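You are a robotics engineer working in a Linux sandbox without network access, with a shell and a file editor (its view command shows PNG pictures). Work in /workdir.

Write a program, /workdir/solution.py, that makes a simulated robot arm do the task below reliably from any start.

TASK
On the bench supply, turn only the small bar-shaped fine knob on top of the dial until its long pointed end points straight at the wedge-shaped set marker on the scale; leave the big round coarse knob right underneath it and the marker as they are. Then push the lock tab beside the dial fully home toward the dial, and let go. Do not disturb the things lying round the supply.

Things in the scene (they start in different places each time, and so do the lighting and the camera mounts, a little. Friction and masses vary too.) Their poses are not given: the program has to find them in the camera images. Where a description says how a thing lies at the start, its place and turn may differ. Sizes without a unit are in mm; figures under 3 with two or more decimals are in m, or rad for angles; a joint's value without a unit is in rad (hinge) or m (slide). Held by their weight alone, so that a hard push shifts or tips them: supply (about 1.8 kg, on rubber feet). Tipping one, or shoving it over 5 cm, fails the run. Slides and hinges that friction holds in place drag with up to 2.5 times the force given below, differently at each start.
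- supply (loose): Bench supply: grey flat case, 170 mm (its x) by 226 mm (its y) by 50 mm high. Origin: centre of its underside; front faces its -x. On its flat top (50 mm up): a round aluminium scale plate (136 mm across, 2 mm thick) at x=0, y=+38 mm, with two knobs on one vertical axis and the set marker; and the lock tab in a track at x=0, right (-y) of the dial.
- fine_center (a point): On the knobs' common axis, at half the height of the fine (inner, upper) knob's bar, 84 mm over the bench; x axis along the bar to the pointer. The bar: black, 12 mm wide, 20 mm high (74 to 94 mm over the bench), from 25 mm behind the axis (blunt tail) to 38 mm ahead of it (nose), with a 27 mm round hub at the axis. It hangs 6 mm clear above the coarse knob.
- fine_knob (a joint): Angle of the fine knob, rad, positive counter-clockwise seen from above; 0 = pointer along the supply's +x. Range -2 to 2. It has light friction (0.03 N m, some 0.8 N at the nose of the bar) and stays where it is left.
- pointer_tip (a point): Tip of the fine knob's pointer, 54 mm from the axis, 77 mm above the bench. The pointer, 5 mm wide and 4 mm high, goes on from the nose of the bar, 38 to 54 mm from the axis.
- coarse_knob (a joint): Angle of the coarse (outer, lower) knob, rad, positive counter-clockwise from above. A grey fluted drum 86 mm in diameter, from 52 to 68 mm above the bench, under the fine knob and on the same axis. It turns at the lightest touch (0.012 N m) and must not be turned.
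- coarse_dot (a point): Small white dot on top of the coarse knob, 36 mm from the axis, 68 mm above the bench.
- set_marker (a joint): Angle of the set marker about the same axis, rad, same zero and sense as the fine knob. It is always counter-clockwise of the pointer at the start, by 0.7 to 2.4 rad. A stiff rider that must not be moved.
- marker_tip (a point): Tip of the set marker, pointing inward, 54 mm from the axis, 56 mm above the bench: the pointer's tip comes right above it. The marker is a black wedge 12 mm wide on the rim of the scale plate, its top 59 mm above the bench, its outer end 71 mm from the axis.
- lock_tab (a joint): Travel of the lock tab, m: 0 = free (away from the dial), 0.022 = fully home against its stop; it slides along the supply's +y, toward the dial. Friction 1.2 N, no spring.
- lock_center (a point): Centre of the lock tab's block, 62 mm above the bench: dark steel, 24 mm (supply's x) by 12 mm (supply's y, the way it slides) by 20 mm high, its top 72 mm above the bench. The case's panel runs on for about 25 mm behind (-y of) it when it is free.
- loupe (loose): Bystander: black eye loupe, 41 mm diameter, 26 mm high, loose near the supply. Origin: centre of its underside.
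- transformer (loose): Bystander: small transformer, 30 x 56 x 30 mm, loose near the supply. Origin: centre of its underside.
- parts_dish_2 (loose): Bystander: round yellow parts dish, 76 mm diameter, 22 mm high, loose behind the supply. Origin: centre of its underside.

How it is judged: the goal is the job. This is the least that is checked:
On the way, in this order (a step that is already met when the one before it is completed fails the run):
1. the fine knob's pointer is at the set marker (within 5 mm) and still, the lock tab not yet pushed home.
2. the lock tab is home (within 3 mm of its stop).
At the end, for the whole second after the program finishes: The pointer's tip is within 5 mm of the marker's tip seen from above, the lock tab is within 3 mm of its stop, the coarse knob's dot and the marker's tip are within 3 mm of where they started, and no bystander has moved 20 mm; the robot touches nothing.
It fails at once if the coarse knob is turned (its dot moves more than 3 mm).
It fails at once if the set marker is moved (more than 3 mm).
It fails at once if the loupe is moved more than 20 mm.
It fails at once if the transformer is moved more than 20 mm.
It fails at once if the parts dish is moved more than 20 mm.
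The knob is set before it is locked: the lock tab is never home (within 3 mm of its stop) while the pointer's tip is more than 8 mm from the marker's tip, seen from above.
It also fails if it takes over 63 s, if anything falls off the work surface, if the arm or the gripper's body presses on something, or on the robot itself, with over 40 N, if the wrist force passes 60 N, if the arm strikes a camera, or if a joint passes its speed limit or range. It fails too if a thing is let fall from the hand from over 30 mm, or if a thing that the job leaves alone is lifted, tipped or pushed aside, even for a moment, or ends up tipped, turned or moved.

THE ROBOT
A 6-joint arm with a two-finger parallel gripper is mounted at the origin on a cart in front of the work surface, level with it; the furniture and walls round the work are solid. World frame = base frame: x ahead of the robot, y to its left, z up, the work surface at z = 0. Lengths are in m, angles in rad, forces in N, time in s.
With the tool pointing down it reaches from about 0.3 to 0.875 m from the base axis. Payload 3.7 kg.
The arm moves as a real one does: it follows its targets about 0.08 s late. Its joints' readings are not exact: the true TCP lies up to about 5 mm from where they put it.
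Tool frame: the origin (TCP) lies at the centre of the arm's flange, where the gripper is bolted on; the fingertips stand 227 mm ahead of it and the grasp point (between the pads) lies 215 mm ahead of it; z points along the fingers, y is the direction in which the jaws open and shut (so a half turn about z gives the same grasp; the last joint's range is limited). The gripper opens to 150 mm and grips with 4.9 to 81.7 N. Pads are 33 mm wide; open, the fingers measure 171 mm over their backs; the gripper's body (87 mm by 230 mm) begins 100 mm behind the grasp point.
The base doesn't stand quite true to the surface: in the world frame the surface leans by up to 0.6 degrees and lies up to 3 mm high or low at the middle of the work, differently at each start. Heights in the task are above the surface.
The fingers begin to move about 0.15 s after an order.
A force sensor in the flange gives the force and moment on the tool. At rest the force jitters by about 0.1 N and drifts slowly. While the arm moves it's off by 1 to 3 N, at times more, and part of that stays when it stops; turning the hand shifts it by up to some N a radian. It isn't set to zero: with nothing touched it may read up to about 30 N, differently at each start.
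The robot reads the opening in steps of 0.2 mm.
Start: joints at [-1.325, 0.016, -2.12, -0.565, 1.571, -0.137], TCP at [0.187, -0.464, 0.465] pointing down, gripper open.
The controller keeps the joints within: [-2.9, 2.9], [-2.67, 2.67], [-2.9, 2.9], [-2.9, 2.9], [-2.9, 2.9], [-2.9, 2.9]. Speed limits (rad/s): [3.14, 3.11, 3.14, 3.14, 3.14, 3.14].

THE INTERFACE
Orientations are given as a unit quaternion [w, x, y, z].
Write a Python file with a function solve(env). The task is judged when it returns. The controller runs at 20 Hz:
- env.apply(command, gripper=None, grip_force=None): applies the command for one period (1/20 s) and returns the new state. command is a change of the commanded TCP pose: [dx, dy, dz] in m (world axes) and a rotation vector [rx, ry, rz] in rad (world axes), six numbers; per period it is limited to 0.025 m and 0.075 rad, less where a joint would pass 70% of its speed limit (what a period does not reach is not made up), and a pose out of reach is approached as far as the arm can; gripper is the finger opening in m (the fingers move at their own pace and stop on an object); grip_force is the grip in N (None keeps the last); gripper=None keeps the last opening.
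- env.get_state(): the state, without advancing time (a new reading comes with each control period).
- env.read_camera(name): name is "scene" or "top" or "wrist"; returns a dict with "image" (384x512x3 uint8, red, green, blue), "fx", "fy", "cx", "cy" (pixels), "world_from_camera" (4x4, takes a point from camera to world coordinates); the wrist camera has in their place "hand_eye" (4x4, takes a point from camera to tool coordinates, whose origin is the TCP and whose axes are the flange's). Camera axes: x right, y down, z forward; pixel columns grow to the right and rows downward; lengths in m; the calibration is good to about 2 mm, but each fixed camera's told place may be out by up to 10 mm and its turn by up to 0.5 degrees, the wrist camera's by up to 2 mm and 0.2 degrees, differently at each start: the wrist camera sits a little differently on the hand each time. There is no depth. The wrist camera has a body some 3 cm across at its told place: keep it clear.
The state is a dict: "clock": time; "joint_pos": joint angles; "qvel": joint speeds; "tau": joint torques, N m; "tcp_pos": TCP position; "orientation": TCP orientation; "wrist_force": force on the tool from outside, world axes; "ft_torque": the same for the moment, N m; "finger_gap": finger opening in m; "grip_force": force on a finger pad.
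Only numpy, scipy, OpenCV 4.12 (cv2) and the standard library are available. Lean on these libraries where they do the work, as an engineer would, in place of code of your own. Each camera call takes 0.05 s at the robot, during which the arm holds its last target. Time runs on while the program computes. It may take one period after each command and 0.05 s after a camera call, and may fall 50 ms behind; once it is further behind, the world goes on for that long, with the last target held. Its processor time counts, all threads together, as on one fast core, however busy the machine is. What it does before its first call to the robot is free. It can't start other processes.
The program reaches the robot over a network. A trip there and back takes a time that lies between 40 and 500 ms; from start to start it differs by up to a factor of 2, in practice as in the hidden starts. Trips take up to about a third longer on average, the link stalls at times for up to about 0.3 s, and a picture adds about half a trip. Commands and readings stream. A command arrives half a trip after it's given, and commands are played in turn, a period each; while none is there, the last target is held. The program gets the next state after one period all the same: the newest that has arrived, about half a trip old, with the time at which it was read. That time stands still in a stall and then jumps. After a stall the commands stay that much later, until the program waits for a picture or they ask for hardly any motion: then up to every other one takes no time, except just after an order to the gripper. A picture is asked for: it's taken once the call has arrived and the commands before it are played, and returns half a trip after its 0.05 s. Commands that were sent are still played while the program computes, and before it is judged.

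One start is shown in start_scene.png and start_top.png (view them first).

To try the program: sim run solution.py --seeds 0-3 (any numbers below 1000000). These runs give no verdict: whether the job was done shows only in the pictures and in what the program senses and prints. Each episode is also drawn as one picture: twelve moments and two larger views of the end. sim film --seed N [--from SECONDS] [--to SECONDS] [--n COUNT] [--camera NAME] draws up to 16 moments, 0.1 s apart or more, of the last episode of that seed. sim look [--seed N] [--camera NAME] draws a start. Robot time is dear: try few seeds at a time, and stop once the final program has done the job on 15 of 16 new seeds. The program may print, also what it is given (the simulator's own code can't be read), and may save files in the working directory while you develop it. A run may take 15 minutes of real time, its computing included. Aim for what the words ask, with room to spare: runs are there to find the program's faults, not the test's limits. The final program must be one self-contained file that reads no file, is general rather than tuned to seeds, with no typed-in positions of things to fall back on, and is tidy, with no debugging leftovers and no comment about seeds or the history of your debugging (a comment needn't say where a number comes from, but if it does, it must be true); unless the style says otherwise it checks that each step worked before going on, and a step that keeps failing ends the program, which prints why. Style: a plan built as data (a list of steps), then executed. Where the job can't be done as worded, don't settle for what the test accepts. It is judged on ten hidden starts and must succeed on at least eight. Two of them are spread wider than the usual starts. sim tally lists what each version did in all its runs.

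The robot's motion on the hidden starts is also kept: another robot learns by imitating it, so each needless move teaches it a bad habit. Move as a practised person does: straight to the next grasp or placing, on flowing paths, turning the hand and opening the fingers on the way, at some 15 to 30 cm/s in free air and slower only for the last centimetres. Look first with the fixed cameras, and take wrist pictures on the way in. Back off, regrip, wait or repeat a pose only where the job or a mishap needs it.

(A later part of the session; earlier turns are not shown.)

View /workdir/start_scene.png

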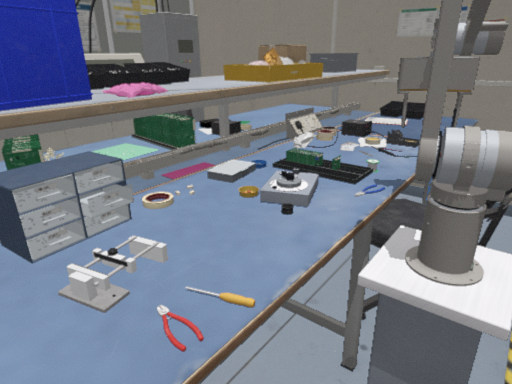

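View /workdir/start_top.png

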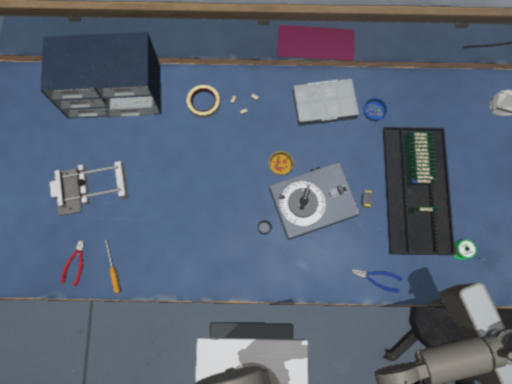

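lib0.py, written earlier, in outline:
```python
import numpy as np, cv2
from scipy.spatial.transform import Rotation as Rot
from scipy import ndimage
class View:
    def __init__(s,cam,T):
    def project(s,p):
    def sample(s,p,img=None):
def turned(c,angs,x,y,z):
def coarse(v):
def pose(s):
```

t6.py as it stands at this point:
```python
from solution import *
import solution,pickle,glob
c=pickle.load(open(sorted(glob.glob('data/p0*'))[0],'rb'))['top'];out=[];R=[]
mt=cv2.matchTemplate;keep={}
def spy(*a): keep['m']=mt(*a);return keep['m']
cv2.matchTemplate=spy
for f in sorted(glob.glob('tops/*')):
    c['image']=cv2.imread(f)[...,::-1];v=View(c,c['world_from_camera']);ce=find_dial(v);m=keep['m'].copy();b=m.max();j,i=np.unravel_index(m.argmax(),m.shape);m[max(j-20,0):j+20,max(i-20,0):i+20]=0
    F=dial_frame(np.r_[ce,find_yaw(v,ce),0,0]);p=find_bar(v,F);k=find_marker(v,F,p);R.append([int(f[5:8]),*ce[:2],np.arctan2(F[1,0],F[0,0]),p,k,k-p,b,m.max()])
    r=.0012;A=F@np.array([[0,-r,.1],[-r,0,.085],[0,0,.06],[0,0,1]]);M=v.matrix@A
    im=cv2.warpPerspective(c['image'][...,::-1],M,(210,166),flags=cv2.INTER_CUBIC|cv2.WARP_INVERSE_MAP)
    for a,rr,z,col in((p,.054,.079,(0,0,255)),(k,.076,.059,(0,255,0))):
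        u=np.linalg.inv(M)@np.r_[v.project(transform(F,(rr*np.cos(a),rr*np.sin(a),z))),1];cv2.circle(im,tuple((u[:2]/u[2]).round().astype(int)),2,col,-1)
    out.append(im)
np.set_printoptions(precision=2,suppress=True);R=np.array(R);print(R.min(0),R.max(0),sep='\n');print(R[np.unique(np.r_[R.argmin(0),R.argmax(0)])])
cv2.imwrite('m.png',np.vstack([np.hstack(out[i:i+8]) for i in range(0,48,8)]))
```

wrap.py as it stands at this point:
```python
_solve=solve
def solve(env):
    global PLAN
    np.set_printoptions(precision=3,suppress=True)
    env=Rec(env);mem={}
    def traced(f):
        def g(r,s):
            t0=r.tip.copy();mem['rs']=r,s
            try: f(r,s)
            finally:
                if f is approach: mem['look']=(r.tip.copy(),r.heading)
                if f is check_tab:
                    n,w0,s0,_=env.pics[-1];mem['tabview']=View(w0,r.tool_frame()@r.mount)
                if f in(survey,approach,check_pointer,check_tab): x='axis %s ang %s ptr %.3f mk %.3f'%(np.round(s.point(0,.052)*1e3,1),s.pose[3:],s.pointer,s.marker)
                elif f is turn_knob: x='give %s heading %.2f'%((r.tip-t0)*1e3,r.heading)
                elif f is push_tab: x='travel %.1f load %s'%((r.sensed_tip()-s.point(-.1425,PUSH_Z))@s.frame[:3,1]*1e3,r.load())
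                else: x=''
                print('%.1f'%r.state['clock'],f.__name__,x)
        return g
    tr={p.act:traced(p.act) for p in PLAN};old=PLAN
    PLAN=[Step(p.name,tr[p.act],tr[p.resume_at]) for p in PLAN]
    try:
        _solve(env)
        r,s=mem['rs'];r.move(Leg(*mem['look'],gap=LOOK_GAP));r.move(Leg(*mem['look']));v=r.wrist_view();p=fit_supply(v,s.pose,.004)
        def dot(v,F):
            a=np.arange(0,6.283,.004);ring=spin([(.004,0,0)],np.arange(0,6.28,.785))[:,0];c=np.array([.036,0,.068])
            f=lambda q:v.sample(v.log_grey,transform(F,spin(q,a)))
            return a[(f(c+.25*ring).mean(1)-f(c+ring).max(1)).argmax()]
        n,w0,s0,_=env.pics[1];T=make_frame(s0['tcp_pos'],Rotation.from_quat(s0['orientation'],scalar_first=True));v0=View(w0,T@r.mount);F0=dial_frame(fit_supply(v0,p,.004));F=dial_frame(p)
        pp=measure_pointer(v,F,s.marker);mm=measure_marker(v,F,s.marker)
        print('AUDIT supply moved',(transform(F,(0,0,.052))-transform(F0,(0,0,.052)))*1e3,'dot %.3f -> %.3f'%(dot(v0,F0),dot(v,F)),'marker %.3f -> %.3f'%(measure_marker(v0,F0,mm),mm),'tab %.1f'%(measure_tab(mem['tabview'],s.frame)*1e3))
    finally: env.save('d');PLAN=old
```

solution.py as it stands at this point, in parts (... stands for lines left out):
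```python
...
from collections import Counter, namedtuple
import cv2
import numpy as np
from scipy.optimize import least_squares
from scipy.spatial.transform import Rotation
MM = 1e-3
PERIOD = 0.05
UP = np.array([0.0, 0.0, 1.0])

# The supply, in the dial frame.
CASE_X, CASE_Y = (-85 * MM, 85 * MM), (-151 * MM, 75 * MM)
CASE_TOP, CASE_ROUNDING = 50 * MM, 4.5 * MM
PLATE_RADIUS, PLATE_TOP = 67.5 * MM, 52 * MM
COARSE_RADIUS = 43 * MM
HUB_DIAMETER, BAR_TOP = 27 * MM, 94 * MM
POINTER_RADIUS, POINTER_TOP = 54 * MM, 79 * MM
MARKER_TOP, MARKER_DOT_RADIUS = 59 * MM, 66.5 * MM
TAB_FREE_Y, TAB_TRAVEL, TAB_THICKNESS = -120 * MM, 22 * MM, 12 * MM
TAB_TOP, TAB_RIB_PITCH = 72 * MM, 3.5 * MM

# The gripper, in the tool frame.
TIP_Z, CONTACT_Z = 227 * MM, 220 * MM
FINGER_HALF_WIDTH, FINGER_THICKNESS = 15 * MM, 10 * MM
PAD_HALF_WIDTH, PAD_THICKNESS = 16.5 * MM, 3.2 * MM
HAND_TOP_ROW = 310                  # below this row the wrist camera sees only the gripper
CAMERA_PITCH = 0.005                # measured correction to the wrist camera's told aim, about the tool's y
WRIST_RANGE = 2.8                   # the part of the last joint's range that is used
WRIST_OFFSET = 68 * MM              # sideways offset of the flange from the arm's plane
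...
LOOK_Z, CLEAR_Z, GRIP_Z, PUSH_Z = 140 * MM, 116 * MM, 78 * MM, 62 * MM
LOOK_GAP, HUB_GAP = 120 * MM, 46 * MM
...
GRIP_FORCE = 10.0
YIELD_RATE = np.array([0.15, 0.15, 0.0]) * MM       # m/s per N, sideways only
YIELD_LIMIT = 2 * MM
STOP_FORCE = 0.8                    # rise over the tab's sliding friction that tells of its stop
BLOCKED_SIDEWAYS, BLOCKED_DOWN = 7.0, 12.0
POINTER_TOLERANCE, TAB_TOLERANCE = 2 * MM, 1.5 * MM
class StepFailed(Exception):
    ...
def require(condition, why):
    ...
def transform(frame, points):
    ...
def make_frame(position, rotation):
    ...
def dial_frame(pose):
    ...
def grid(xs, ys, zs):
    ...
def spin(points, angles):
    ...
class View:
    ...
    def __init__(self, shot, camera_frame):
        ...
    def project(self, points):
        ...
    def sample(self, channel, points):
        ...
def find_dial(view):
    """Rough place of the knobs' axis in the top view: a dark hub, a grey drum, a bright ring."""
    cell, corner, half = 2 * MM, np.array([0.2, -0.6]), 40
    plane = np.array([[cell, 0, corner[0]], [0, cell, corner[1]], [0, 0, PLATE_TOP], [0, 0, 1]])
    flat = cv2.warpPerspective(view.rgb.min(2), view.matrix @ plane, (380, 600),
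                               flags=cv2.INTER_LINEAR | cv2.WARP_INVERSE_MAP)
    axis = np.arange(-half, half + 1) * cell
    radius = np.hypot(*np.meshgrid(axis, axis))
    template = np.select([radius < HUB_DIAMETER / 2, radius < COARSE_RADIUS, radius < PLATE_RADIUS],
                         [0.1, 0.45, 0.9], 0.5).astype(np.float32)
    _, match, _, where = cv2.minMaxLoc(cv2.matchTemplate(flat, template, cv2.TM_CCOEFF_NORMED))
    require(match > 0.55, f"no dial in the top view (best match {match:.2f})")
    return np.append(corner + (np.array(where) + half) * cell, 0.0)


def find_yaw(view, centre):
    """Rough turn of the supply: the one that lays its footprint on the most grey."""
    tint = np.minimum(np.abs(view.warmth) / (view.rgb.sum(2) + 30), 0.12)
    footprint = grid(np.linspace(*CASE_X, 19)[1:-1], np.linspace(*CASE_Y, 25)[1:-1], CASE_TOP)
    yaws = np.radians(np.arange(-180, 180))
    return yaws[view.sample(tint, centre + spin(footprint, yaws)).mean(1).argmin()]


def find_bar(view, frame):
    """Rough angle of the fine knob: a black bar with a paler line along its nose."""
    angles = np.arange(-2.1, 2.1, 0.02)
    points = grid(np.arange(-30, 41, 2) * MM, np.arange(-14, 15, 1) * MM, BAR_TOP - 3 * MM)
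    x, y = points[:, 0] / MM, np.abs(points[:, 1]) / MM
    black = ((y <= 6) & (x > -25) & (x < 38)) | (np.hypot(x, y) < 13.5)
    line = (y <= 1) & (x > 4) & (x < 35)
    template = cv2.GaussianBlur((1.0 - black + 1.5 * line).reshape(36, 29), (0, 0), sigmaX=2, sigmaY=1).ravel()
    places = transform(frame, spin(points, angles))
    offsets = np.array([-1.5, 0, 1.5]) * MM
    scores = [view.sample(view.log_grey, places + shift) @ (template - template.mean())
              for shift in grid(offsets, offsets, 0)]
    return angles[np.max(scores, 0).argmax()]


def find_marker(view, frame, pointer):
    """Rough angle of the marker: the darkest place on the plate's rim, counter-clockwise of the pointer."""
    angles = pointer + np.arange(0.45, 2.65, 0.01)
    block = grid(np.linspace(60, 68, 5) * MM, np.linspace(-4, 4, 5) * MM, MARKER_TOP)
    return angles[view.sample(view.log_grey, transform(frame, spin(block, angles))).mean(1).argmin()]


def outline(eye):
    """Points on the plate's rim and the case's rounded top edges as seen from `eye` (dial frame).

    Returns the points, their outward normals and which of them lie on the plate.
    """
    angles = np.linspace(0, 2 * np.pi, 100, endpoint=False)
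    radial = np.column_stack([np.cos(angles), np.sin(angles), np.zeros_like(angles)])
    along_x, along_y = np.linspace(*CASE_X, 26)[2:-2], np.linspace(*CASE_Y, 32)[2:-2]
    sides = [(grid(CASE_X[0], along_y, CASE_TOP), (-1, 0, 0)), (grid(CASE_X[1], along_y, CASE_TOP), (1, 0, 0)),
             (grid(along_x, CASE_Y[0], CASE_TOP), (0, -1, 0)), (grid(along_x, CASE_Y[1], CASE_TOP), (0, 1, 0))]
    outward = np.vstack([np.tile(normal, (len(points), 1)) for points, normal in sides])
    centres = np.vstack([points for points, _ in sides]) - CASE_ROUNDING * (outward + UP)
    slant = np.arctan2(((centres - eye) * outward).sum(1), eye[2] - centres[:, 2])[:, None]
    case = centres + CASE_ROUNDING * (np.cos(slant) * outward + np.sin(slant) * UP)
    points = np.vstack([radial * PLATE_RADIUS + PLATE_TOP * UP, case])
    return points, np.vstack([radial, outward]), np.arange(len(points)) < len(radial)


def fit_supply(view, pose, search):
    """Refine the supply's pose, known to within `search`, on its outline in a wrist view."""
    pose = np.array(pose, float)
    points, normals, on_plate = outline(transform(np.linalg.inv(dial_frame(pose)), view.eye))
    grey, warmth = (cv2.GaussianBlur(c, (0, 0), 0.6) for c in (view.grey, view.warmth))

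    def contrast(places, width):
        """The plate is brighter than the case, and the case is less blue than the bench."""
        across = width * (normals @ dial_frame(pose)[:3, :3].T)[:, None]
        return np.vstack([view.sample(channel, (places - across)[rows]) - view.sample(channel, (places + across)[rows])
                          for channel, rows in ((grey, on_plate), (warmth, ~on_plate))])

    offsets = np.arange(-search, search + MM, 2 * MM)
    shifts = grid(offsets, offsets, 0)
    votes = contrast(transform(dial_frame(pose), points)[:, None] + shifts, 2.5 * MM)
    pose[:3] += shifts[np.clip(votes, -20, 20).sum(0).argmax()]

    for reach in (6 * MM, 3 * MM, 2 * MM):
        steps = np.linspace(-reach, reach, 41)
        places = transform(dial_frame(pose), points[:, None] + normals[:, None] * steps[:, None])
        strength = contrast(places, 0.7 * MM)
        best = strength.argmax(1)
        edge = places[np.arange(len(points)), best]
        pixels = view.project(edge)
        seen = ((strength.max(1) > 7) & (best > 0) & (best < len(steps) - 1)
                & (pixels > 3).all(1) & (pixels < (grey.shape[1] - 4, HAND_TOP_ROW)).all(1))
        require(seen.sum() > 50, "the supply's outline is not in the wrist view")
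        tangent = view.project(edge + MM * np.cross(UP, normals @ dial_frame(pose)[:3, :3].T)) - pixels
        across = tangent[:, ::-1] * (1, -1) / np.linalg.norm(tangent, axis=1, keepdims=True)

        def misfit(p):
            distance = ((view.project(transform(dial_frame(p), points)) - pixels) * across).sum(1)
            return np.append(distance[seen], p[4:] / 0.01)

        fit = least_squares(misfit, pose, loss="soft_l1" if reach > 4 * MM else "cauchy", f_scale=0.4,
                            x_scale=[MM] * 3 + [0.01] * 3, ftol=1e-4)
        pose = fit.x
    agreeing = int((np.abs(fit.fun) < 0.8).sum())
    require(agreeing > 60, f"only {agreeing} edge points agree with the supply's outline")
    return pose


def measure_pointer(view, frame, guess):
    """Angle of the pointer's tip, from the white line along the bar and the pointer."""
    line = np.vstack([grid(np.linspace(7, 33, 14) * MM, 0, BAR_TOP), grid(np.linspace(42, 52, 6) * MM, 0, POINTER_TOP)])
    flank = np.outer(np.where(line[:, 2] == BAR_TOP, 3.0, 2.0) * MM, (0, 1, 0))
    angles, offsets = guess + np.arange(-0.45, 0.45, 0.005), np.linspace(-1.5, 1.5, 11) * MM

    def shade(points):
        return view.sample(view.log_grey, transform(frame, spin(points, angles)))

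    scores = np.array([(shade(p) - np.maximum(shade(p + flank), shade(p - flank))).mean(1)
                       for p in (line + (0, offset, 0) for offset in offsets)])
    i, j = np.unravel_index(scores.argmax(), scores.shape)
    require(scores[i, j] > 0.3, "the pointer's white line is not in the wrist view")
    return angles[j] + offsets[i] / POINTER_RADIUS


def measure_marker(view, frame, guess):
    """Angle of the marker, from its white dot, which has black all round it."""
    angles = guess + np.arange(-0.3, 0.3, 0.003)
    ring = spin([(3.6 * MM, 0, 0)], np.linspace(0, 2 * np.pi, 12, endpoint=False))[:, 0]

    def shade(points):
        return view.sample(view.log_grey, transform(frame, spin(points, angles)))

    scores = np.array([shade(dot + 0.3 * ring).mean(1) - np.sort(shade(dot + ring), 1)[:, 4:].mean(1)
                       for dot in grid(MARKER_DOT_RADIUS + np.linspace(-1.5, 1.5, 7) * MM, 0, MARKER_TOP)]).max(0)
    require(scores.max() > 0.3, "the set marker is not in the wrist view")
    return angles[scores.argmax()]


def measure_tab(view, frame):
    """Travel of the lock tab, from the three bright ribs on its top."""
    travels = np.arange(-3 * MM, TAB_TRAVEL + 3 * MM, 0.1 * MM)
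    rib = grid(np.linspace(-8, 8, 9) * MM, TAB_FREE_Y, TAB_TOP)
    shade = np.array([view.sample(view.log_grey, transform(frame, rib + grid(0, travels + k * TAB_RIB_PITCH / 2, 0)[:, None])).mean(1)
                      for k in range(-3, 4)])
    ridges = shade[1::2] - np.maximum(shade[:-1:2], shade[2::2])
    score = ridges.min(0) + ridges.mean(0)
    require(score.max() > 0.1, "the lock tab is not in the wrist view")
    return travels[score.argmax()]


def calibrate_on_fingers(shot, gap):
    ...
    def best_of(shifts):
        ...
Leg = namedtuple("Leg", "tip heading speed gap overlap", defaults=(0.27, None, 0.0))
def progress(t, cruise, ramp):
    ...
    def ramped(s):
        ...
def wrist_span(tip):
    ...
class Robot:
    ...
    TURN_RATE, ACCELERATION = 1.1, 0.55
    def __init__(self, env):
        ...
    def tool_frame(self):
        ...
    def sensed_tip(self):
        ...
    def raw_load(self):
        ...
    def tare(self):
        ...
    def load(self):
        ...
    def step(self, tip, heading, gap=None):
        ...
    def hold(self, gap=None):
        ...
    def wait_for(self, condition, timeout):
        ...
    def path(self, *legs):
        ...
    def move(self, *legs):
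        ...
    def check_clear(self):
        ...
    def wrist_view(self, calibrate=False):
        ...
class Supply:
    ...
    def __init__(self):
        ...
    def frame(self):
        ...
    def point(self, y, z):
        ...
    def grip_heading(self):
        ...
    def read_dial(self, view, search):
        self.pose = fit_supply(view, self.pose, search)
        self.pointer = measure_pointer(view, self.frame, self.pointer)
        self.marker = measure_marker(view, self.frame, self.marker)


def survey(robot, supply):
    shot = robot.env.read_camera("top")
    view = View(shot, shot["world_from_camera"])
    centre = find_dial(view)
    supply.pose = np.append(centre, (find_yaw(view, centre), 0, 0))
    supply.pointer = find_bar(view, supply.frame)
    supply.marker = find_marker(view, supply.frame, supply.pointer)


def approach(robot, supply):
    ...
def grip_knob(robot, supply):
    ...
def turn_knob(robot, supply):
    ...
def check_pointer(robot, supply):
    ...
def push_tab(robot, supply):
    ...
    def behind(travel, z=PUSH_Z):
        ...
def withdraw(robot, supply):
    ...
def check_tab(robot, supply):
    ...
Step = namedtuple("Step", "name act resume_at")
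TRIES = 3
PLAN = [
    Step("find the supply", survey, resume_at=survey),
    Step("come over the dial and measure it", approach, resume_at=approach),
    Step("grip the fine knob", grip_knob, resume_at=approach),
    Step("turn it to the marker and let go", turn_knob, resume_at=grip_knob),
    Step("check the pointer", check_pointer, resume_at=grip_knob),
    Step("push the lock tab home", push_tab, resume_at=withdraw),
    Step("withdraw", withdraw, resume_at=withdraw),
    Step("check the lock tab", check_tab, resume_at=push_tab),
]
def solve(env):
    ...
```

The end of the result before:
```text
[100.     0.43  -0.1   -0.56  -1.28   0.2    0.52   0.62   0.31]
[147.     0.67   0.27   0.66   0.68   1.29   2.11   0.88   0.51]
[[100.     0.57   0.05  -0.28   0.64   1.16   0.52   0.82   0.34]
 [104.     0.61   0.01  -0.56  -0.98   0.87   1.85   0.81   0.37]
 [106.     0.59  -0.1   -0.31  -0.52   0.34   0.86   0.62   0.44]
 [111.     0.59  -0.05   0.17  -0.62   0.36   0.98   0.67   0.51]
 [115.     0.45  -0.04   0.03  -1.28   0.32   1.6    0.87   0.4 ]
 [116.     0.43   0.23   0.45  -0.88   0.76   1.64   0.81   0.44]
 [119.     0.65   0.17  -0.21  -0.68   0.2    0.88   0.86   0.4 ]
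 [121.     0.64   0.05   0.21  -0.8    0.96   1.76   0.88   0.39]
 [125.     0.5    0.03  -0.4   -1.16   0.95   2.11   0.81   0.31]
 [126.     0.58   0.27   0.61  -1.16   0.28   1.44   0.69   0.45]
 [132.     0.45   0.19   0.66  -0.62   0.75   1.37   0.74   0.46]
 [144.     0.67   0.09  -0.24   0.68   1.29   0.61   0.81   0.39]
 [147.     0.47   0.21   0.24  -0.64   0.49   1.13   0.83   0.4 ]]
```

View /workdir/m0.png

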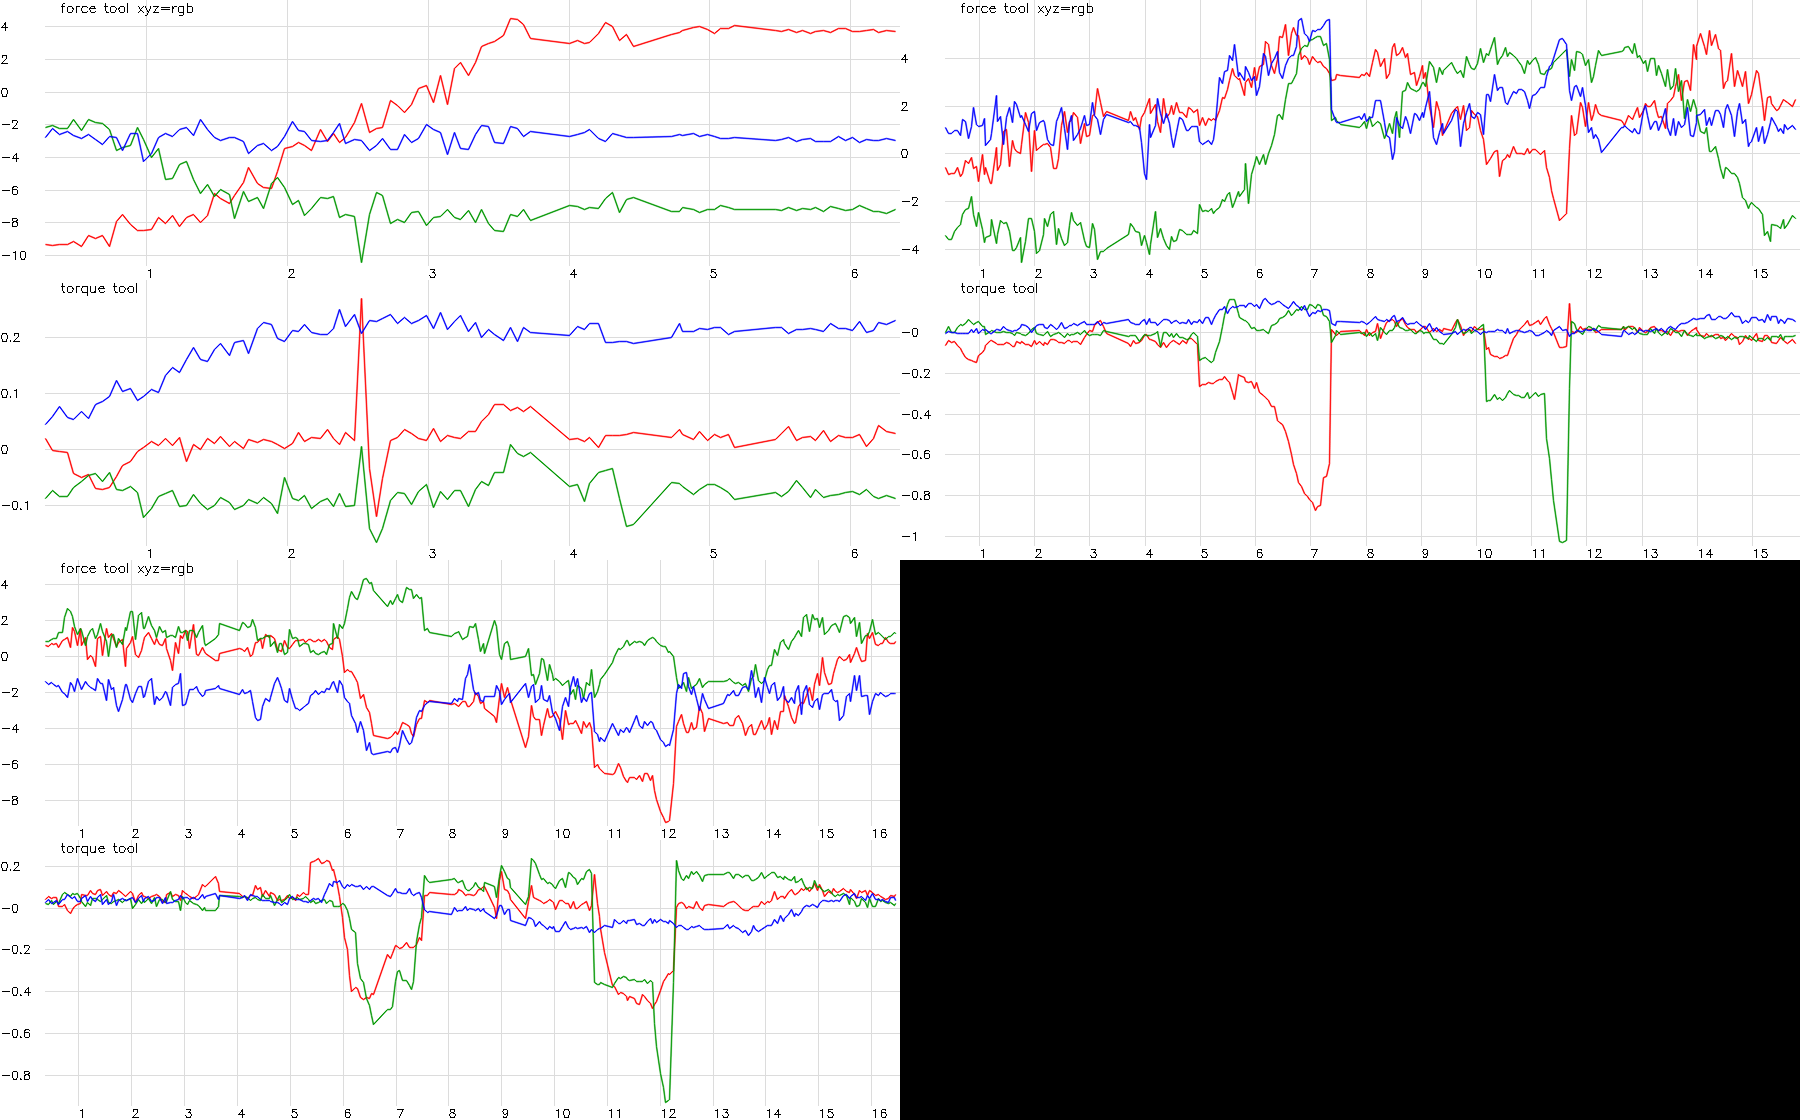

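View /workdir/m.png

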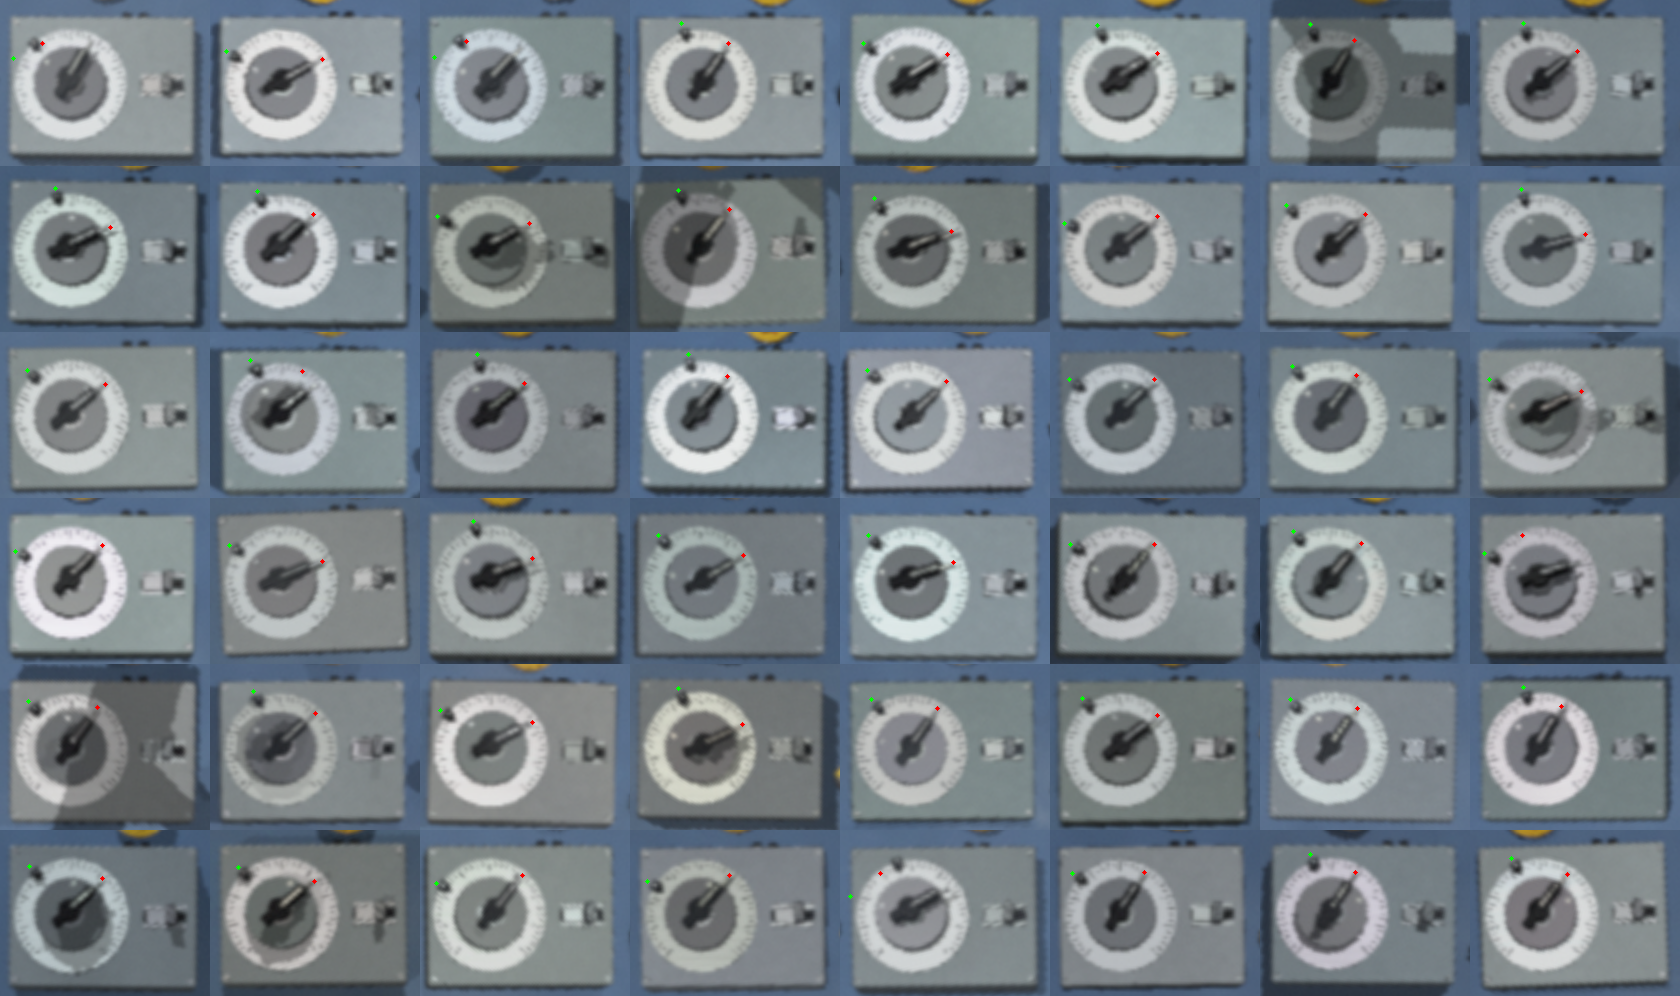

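```bash
cd /workdir; python3 - <<'E'
s=open('solution.py').read()
def rep(a,b):
    global s
    assert s.count(a)==1,a
    s=s.replace(a,b)
rep('''    places = transform(frame, spin(points, angles))
    offsets = np.array([-1.5, 0, 1.5]) * MM
    scores = [view.sample(view.log_grey, places + shift) @''','''    places = transform(frame, spin(points, angles))
    shade = np.minimum(view.log_grey, np.percentile(view.sample(view.log_grey, places), 60))    # ignore the plate
    offsets = np.array([-1.5, 0, 1.5]) * MM
    scores = [view.sample(shade.astype(np.float32), places + shift) @''')
open('solution.py','w').write(s)
E
python3 t6.py; cat > t7.py <<'E'
from solution import *
import pickle,glob
c=pickle.load(open(sorted(glob.glob('data/p0*'))[0],'rb'))['top'];res={}
cell, corner, half = 2 * MM, np.array([0.2, -0.6]), 40
plane = np.array([[cell, 0, corner[0]], [0, cell, corner[1]], [0, 0, PLATE_TOP], [0, 0, 1]])
axis = np.arange(-half, half + 1) * cell;radius = np.hypot(*np.meshgrid(axis, axis))
t=np.select([radius < HUB_DIAMETER / 2, radius < COARSE_RADIUS, radius < PLATE_RADIUS],[0.1, 0.45, 0.9], 0.5).astype(np.float32)
hp=lambda a,s:a-cv2.GaussianBlur(a,(0,0),s)
for f in sorted(glob.glob('tops/*')):
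    c['image']=cv2.imread(f)[...,::-1];v=View(c,c['world_from_camera']);ce=find_dial(v)
    flat=cv2.warpPerspective(v.rgb.min(2), v.matrix @ plane, (380, 600),flags=cv2.INTER_LINEAR | cv2.WARP_INVERSE_MAP)
    L=np.log(flat+20);lt=np.log(t+.1)
    for n,(a,b) in dict(lin=(flat,t),log=(L,lt),hp3=(hp(L,3),hp(lt,3)),hp6=(hp(L,6),hp(lt,6)),hp6t=(hp(L,6),hp(t,6)),hp4t=(hp(L,4),hp(t,4)),hp10t=(hp(L,10),hp(t,10))).items():
        m=cv2.matchTemplate(a,b,cv2.TM_CCOEFF_NORMED);b=m.max();j,i=np.unravel_index(m.argmax(),m.shape);m[max(j-20,0):j+20,max(i-20,0):i+20]=0
        res.setdefault(n,[]).append((b,m.max(),b/m.max(),np.linalg.norm(corner+(np.array([i,j])+half)*cell-ce[:2])))
for n,r in res.items(): print(n,np.min(r,0).round(3),np.max(r,0).round(3))
E
python3 t7.py
```

View /workdir/m.png

```text
[100.     0.43  -0.1   -0.56  -1.3    0.2    0.57   0.62   0.31]
[147.     0.67   0.27   0.66   0.56   1.13   2.31   0.88   0.51]
[[100.     0.57   0.05  -0.28  -0.46   0.74   1.2    0.82   0.34]
 [102.     0.57  -0.05  -0.35   0.56   1.13   0.57   0.81   0.32]
 [104.     0.61   0.01  -0.56  -0.98   0.87   1.85   0.81   0.37]
 [106.     0.59  -0.1   -0.31  -0.52   0.34   0.86   0.62   0.44]
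 [111.     0.59  -0.05   0.17  -0.62   0.36   0.98   0.67   0.51]
 [113.     0.64   0.04   0.09  -0.9    1.13   2.03   0.83   0.38]
 [115.     0.45  -0.04   0.03  -1.3    0.32   1.62   0.87   0.4 ]
 [116.     0.43   0.23   0.45  -0.88   0.76   1.64   0.81   0.44]
 [119.     0.65   0.17  -0.21  -0.7    0.2    0.9    0.86   0.4 ]
 [121.     0.64   0.05   0.21  -0.8    0.96   1.76   0.88   0.39]
 [125.     0.5    0.03  -0.4   -1.16   0.95   2.11   0.81   0.31]
 [126.     0.58   0.27   0.61  -1.18   0.28   1.46   0.69   0.45]
 [131.     0.63   0.13  -0.16  -1.2    1.11   2.31   0.78   0.39]
 [132.     0.45   0.19   0.66  -0.62   0.75   1.37   0.74   0.46]
 [144.     0.67   0.09  -0.24  -1.06   0.27   1.33   0.81   0.39]
 [147.     0.47   0.21   0.24  -0.64   0.49   1.13   0.83   0.4 ]]
lin [0.619 0.307 1.308 0.   ] [0.876 0.512 2.627 0.   ]
log [0.639 0.304 1.543 0.   ] [0.842 0.446 2.468 0.003]
hp3 [0.193 0.123 1.072 0.   ] [0.464 0.194 3.092 0.298]
hp6 [0.353 0.202 1.406 0.   ] [0.666 0.265 2.897 0.004]
hp6t [0.336 0.227 1.172 0.   ] [0.703 0.304 2.699 0.003]
hp4t [0.259 0.167 1.087 0.   ] [5.920e-01 2.440e-01 3.091e+00 3.000e-03]
hp10t [0.452 0.275 1.271 0.   ] [0.798 0.416 2.737 0.003]
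```

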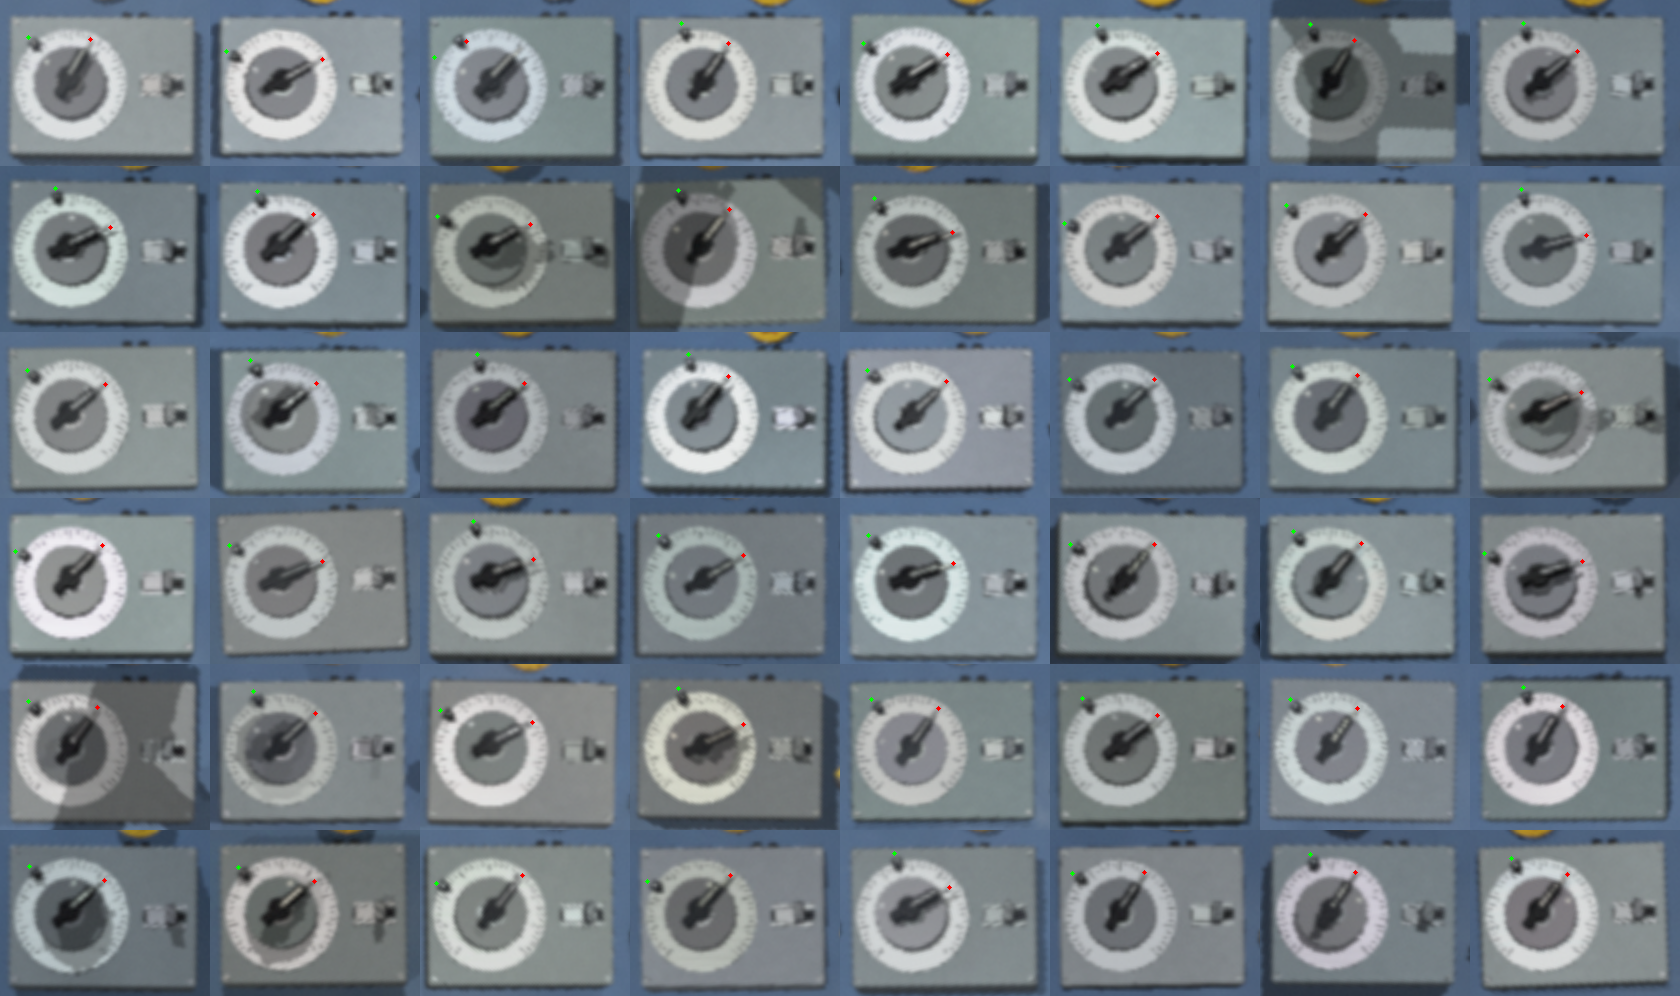

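```bash
cd /workdir; python3 - <<'E'
s=open('solution.py').read()
def rep(a,b):
    global s
    assert s.count(a)==1,a
    s=s.replace(a,b)
rep("cv2.warpPerspective(view.rgb.min(2),","cv2.warpPerspective(np.log(view.rgb.min(2) + 20),")
rep("""[0.1, 0.45, 0.9], 0.5).astype(np.float32)""","""[-1.6, -0.6, 0.0], -0.5).astype(np.float32)""")
rep("match > 0.55","match > 0.45")
open('solution.py','w').write(s)
E
mv tops/*.png /tmp/; for s in $(seq 148 200) 13; do p=$(sim look --seed $s --camera top | awk '{print $2}'); mv $p tops/$(printf %03d $s).png; done; mv /tmp/1??.png tops/
cat > t8.py <<'E'
from solution import *
import pickle,glob
np.set_printoptions(precision=2,suppress=True,linewidth=170)
c=pickle.load(open(sorted(glob.glob('data/p0*'))[0],'rb'))['top'];res={}
angles = np.arange(-2.1, 2.1, 0.02)
def tmpl(view,frame,lw,pct,rmax,off,ncc=False):
    points = grid(np.arange(-30, 41, 2) * MM, np.arange(-14, 15, 1) * MM, BAR_TOP - 3 * MM)
    x, y = points[:, 0] / MM, np.abs(points[:, 1]) / MM
    black = ((y <= 6) & (x > -25) & (x < 38)) | (np.hypot(x, y) < 13.5)
    line = (y <= 1) & (x > 4) & (x < 35)
    template = cv2.GaussianBlur((1.0 - black + lw * line).reshape(36, 29), (0, 0), sigmaX=2, sigmaY=1).ravel()
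    k=np.hypot(x,y)<rmax;template=template[k];template-=template.mean()
    places = transform(frame, spin(points[k], angles))
    shade = np.minimum(view.log_grey, np.percentile(view.sample(view.log_grey, places), pct)).astype(np.float32)
    o=np.array(off)*MM;S=[]
    for sh in grid(o,o,0):
        a=view.sample(shade,places+sh);S.append(a@template/(a.std(1) if ncc else 1))
    return np.max(S,0)
def dark(view,frame):
    nose = grid(np.linspace(16, 36, 9) * MM, np.linspace(-5, 5, 5) * MM, BAR_TOP - 6 * MM)
    tail = grid(np.linspace(-24, -16, 5) * MM, np.linspace(-5, 5, 5) * MM, BAR_TOP - 6 * MM)
    d = cv2.erode(view.log_grey, cv2.getStructuringElement(cv2.MORPH_CROSS, (3, 3)))
    return -view.sample((d + view.log_grey) / 2, transform(frame, spin(np.vstack([nose, tail]), angles))).mean(1)
for f in sorted(glob.glob('tops/*')):
    c['image']=cv2.imread(f)[...,::-1];v=View(c,c['world_from_camera']);ce=find_dial(v);F=dial_frame(np.r_[ce,find_yaw(v,ce),0,0]);o=[-1.5,0,1.5]
    for n,s in dict(cur=tmpl(v,F,1.5,60,99,o),dark=dark(v,F),l1=tmpl(v,F,.8,60,99,o),l0=tmpl(v,F,0,60,99,o),r32=tmpl(v,F,1,70,33,o),ncc=tmpl(v,F,1,70,36,o,True),r32l=tmpl(v,F,.6,70,33,[0])).items():
        a=angles[s.argmax()];res.setdefault(n,[]).append((a,(s.max()-s[abs(angles-a)>.5].max())/(s.max()-s.min())))
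med=np.median([np.array(r)[:,0] for r in res.values()],0);print(med.min(),med.max())
for n,r in res.items(): r=np.array(r);e=abs(r[:,0]-med);print(n,np.sort(e)[-4:],np.median(e),np.sort(r[:,1])[:4])
E
python3 t8.py
```

```text
-1.3799999999999994 0.5600000000000023
cur [0.1  0.14 0.16 0.18] 0.020000000000000018 [0.03 0.04 0.05 0.07]
dark [0.64 1.54 3.12 3.26] 0.08000000000000007 [0.02 0.03 0.03 0.06]
l1 [0.08 0.1  0.22 1.58] 0.0 [0.02 0.09 0.11 0.15]
l0 [3.12 3.14 3.16 3.2 ] 0.06000000000000005 [0.01 0.01 0.06 0.08]
r32 [1.16 1.3  1.46 1.48] 0.020000000000000018 [0.02 0.02 0.04 0.04]
ncc [0.04 0.04 0.1  0.12] 0.0 [0.02 0.03 0.06 0.08]
r32l [1.62 1.64 1.68 1.68] 0.020000000000000018 [0.01 0.01 0.01 0.01]
```

```bash
cd /workdir; python3 - <<'E'
s=open('solution.py').read()
def rep(a,b):
    global s
    assert s.count(a)==1,a
    s=s.replace(a,b)
a=s.index('def find_bar');b=s.index('def outline')
s=s[:a]+'''def find_marker(view, frame):
    """Rough angle of the marker: the place on the plate's rim that is darkest beside its neighbours."""
    angles = np.arange(-KNOB_RANGE, KNOB_RANGE, 0.01)
    block = grid(np.linspace(60, 66, 4) * MM, np.linspace(-4, 4, 5) * MM, MARKER_TOP)

    def shade(turn):
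        return view.sample(view.log_grey, transform(frame, spin(block, angles + turn))).mean(1)

    return angles[(np.minimum(shade(-0.25), shade(0.25)) - shade(0)).argmax()]


def find_bar(view, frame, marker):
    """Rough angle of the fine knob, clockwise of the marker: a black bar with a paler line along its nose."""
    angles = marker - np.arange(0.6, 2.5, 0.02)
    xs, ys = np.arange(-30, 37, 2), np.arange(-14, 15)
    points = grid(xs * MM, ys * MM, BAR_TOP - 3 * MM)
    x, y = np.meshgrid(xs, np.abs(ys), indexing="ij")
    black = ((y <= 6) & (x > -25)) | (np.hypot(x, y) * MM < HUB_DIAMETER / 2)
    line = (y <= 1) & (x > 4) & (x < 35)
    on_drum = (np.hypot(x, y) < 36).ravel()
    template = cv2.GaussianBlur(1.0 - black + line, (0, 0), sigmaX=2, sigmaY=1).ravel()[on_drum]
    places = transform(frame, spin(points[on_drum], angles))
    drum_shade = np.percentile(view.sample(view.log_grey, places), 70)
    offsets = np.array([-1.5, 0, 1.5]) * MM
    patches = np.minimum([view.sample(view.log_grey, places + shift) for shift in grid(offsets, offsets, 0)], drum_shade)
    return angles[(patches @ (template - template.mean()) / (patches.std(2) + 1e-6)).max(0).argmax()]


'''+s[b:]
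rep('''    supply.pointer = find_bar(view, supply.frame)
    supply.marker = find_marker(view, supply.frame, supply.pointer)''','''    supply.marker = find_marker(view, supply.frame)
    supply.pointer = find_bar(view, supply.frame, supply.marker)''')
rep("COARSE_RADIUS = 43 * MM\n","COARSE_RADIUS = 43 * MM\nKNOB_RANGE = 2.1                    # the fine knob's stops, with some slack\n")
rep("def measure_pointer(view, frame, guess):","def measure_pointer(view, frame):")
rep("angles, offsets = guess + np.arange(-0.45, 0.45, 0.005), np.linspace(-1.5, 1.5, 11) * MM","angles, offsets = np.arange(-KNOB_RANGE, KNOB_RANGE, 0.01), np.linspace(-1.5, 1.5, 11) * MM")
rep("def measure_marker(view, frame, guess):","def measure_marker(view, frame):")
rep("guess + np.arange(-0.3, 0.3, 0.003)","np.arange(-KNOB_RANGE, KNOB_RANGE, 0.005)")
rep("measure_pointer(view, self.frame, self.pointer)","measure_pointer(view, self.frame)")
rep("measure_marker(view, self.frame, self.marker)","measure_marker(view, self.frame)")
open('solution.py','w').write(s)
t=open('t6.py').read().replace("p=find_bar(v,F);k=find_marker(v,F,p)","k=find_marker(v,F);p=find_bar(v,F,k)").replace("r=.0012","r=.0013").replace("(210,166)","(130,150)").replace("np.vstack([np.hstack(out[i:i+8]) for i in range(0,48,8)])","np.vstack([np.hstack((out+[out[0]*0]*2)[i:i+13]) for i in range(0,104,13)])")
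open('t6.py','w').write(t)
w=open('wrap.py').read().replace("(v,F,s.marker)","(v,F)").replace("(v0,F0,mm)","(v0,F0)");open('wrap.py','w').write(w)
E
python3 t6.py | head -2
cat > t9.py <<'E'
import pickle,glob,time,sys
from lib0 import pose as P
src=open('solution.py').read().replace('    require(scores[i, j] > 0.3','    M.append((scores.max(),scores.max(0)[abs(angles-angles[j])>.2].max()))\n    require(scores[i, j] > 0.3').replace('    require(scores.max() > 0.3','    M.append((scores.max(),scores[abs(angles-angles[scores.argmax()])>.2].max()))\n    require(scores.max() > 0.3').replace('    require(score.max() > 0.1','    M.append((score.max(),score[abs(travels-travels[score.argmax()])>.002].max()))\n    require(score.max() > 0.1').replace('    require(agreeing','    M.append((agreeing,))\n    require(agreeing')
M=[];exec(src)
np.set_printoptions(precision=3,suppress=True,linewidth=200)
for f in sorted(glob.glob('data/p2*'))+sorted(glob.glob('data/d_*')):
    d=pickle.load(open(f,'rb'));c=d['pics'][0][1];v=View(c,c['world_from_camera']);ce=find_dial(v);q=np.r_[ce,find_yaw(v,ce),0,0];k=find_marker(v,dial_frame(q));o=['top %.2f %.2f'%(find_bar(v,dial_frame(q),k),k)];H=None
    pics=d['pics'][1:];pics=[pics[0],pics[2],pics[5]] if 'p2' in f else pics[:3]
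    for j,(n,w,s,i) in enumerate(pics):
        M.clear();t=time.process_time()
        if H is None: H=calibrate_on_fingers(w,s['finger_gap'])
        v=View(w,P(s)@H);q=fit_supply(v,q,.028 if j==0 else .004);F=dial_frame(q)
        try: r=[measure_pointer(v,F),measure_marker(v,F)] if j<2 else [measure_tab(v,F)*1e3]
        except StepFailed as e: r=[np.nan]
        o.append('%s %s %.2fs'%(np.array(r),' '.join('/'.join('%.2g'%x if x<9 else '%d'%x for x in m) for m in M),time.process_time()-t))
    print(' | '.join(o))
E
OMP_NUM_THREADS=1 python3 t9.py
```

View /workdir/m.png

```text
[13.    0.42 -0.11 -0.68 -1.32  0.22  0.8   0.57  0.29]
[200.     0.67   0.27   0.66  -0.33   1.15   2.38   0.84   0.46]
top -1.21 0.63 | [-1.23  0.6 ] 186 1/-0.00028 0.89/0.1 0.09s | [0.6  0.59] 143 1.1/0.0038 0.71/0.23 0.05s | [22.3] 116 0.59/0.012 0.01s
top -0.84 0.54 | [-0.809  0.54 ] 187 0.94/0.029 0.75/0.17 0.08s | [0.534 0.535] 142 1.1/-0.015 0.98/0.081 0.05s | [22.] 123 0.61/0.13 0.01s
top -0.59 0.59 | [-0.599  0.555] 188 1.3/0.0011 1.2/0.1 0.08s | [0.55  0.555] 143 1.2/0.0037 0.99/0.15 0.05s | [22.5] 128 0.77/0.055 0.02s
top -1.28 0.56 | [-1.254  0.555] 188 1/0.011 0.96/0.059 0.08s | [0.551 0.545] 142 1.4/6.3e-05 0.8/0.11 0.05s | [22.4] 128 0.6/0.08 0.02s
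top -0.52 0.78 | [-0.509  0.775] 190 1.2/0.0022 1.1/0.097 0.08s | [0.774 0.77 ] 138 1.4/-0.0096 1.2/0.076 0.05s | [21.7] 130 0.55/-0.0028 0.01s
top -1.15 1.03 | [-1.06   0.995] 185 1.2/0.0038 0.83/0.21 0.08s | [0.994 0.985] 140 1.4/0.024 1/0.18 0.05s | [22.] 131 0.51/0.045 0.01s
top -0.90 0.32 | [-0.884  0.335] 188 1.1/-0.0035 1.1/0.12 0.08s | [0.331 0.325] 140 1.4/-0.0097 1.1/0.21 0.05s | [21.8] 130 0.34/-0.0066 0.01s
top -1.21 1.05 | [-1.179  1.04 ] 194 1.3/-0.0021 0.9/0.13 0.08s | [1.04  1.035] 142 1.4/-0.013 1.5/0.065 0.05s | [21.7] 133 0.58/-0.0032 0.01s
top -0.70 1.06 | [-0.724  1.035] 186 0.85/-0.0063 0.78/0.063 0.08s | [1.03  1.025] 128 0.97/-0.0061 0.81/0.073 0.05s | [22.7] 127 0.42/0.051 0.01s
top -1.03 0.41 | [-1.019  0.42 ] 190 1.1/0.023 1.1/0.11 0.08s | [0.416 0.405] 143 1.3/0.034 1/0.18 0.05s | [22.3] 124 0.72/0.004 0.02s
top -1.28 1.10 | [-1.234  1.055] 163 0.7/0.0074 0.9/0.11 0.08s | [-1.24   1.055] 166 0.73/0.012 0.88/0.1 0.05s | [nan] 172 -0.041/-0.052 0.01s
top -0.77 0.73 | [-0.784  0.7  ] 192 0.84/0.0047 0.68/0.12 0.08s | [0.696 0.695] 140 1.1/-0.013 0.81/0.096 0.05s | [22.] 129 0.51/0.073 0.01s
top -0.89 0.35 | [-0.839  0.34 ] 193 0.84/-0.0056 0.85/0.06 0.08s | [0.334 0.33 ] 139 0.98/-0.02 0.76/0.16 0.05s | [22.2] 127 0.53/0.12 0.02s
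```

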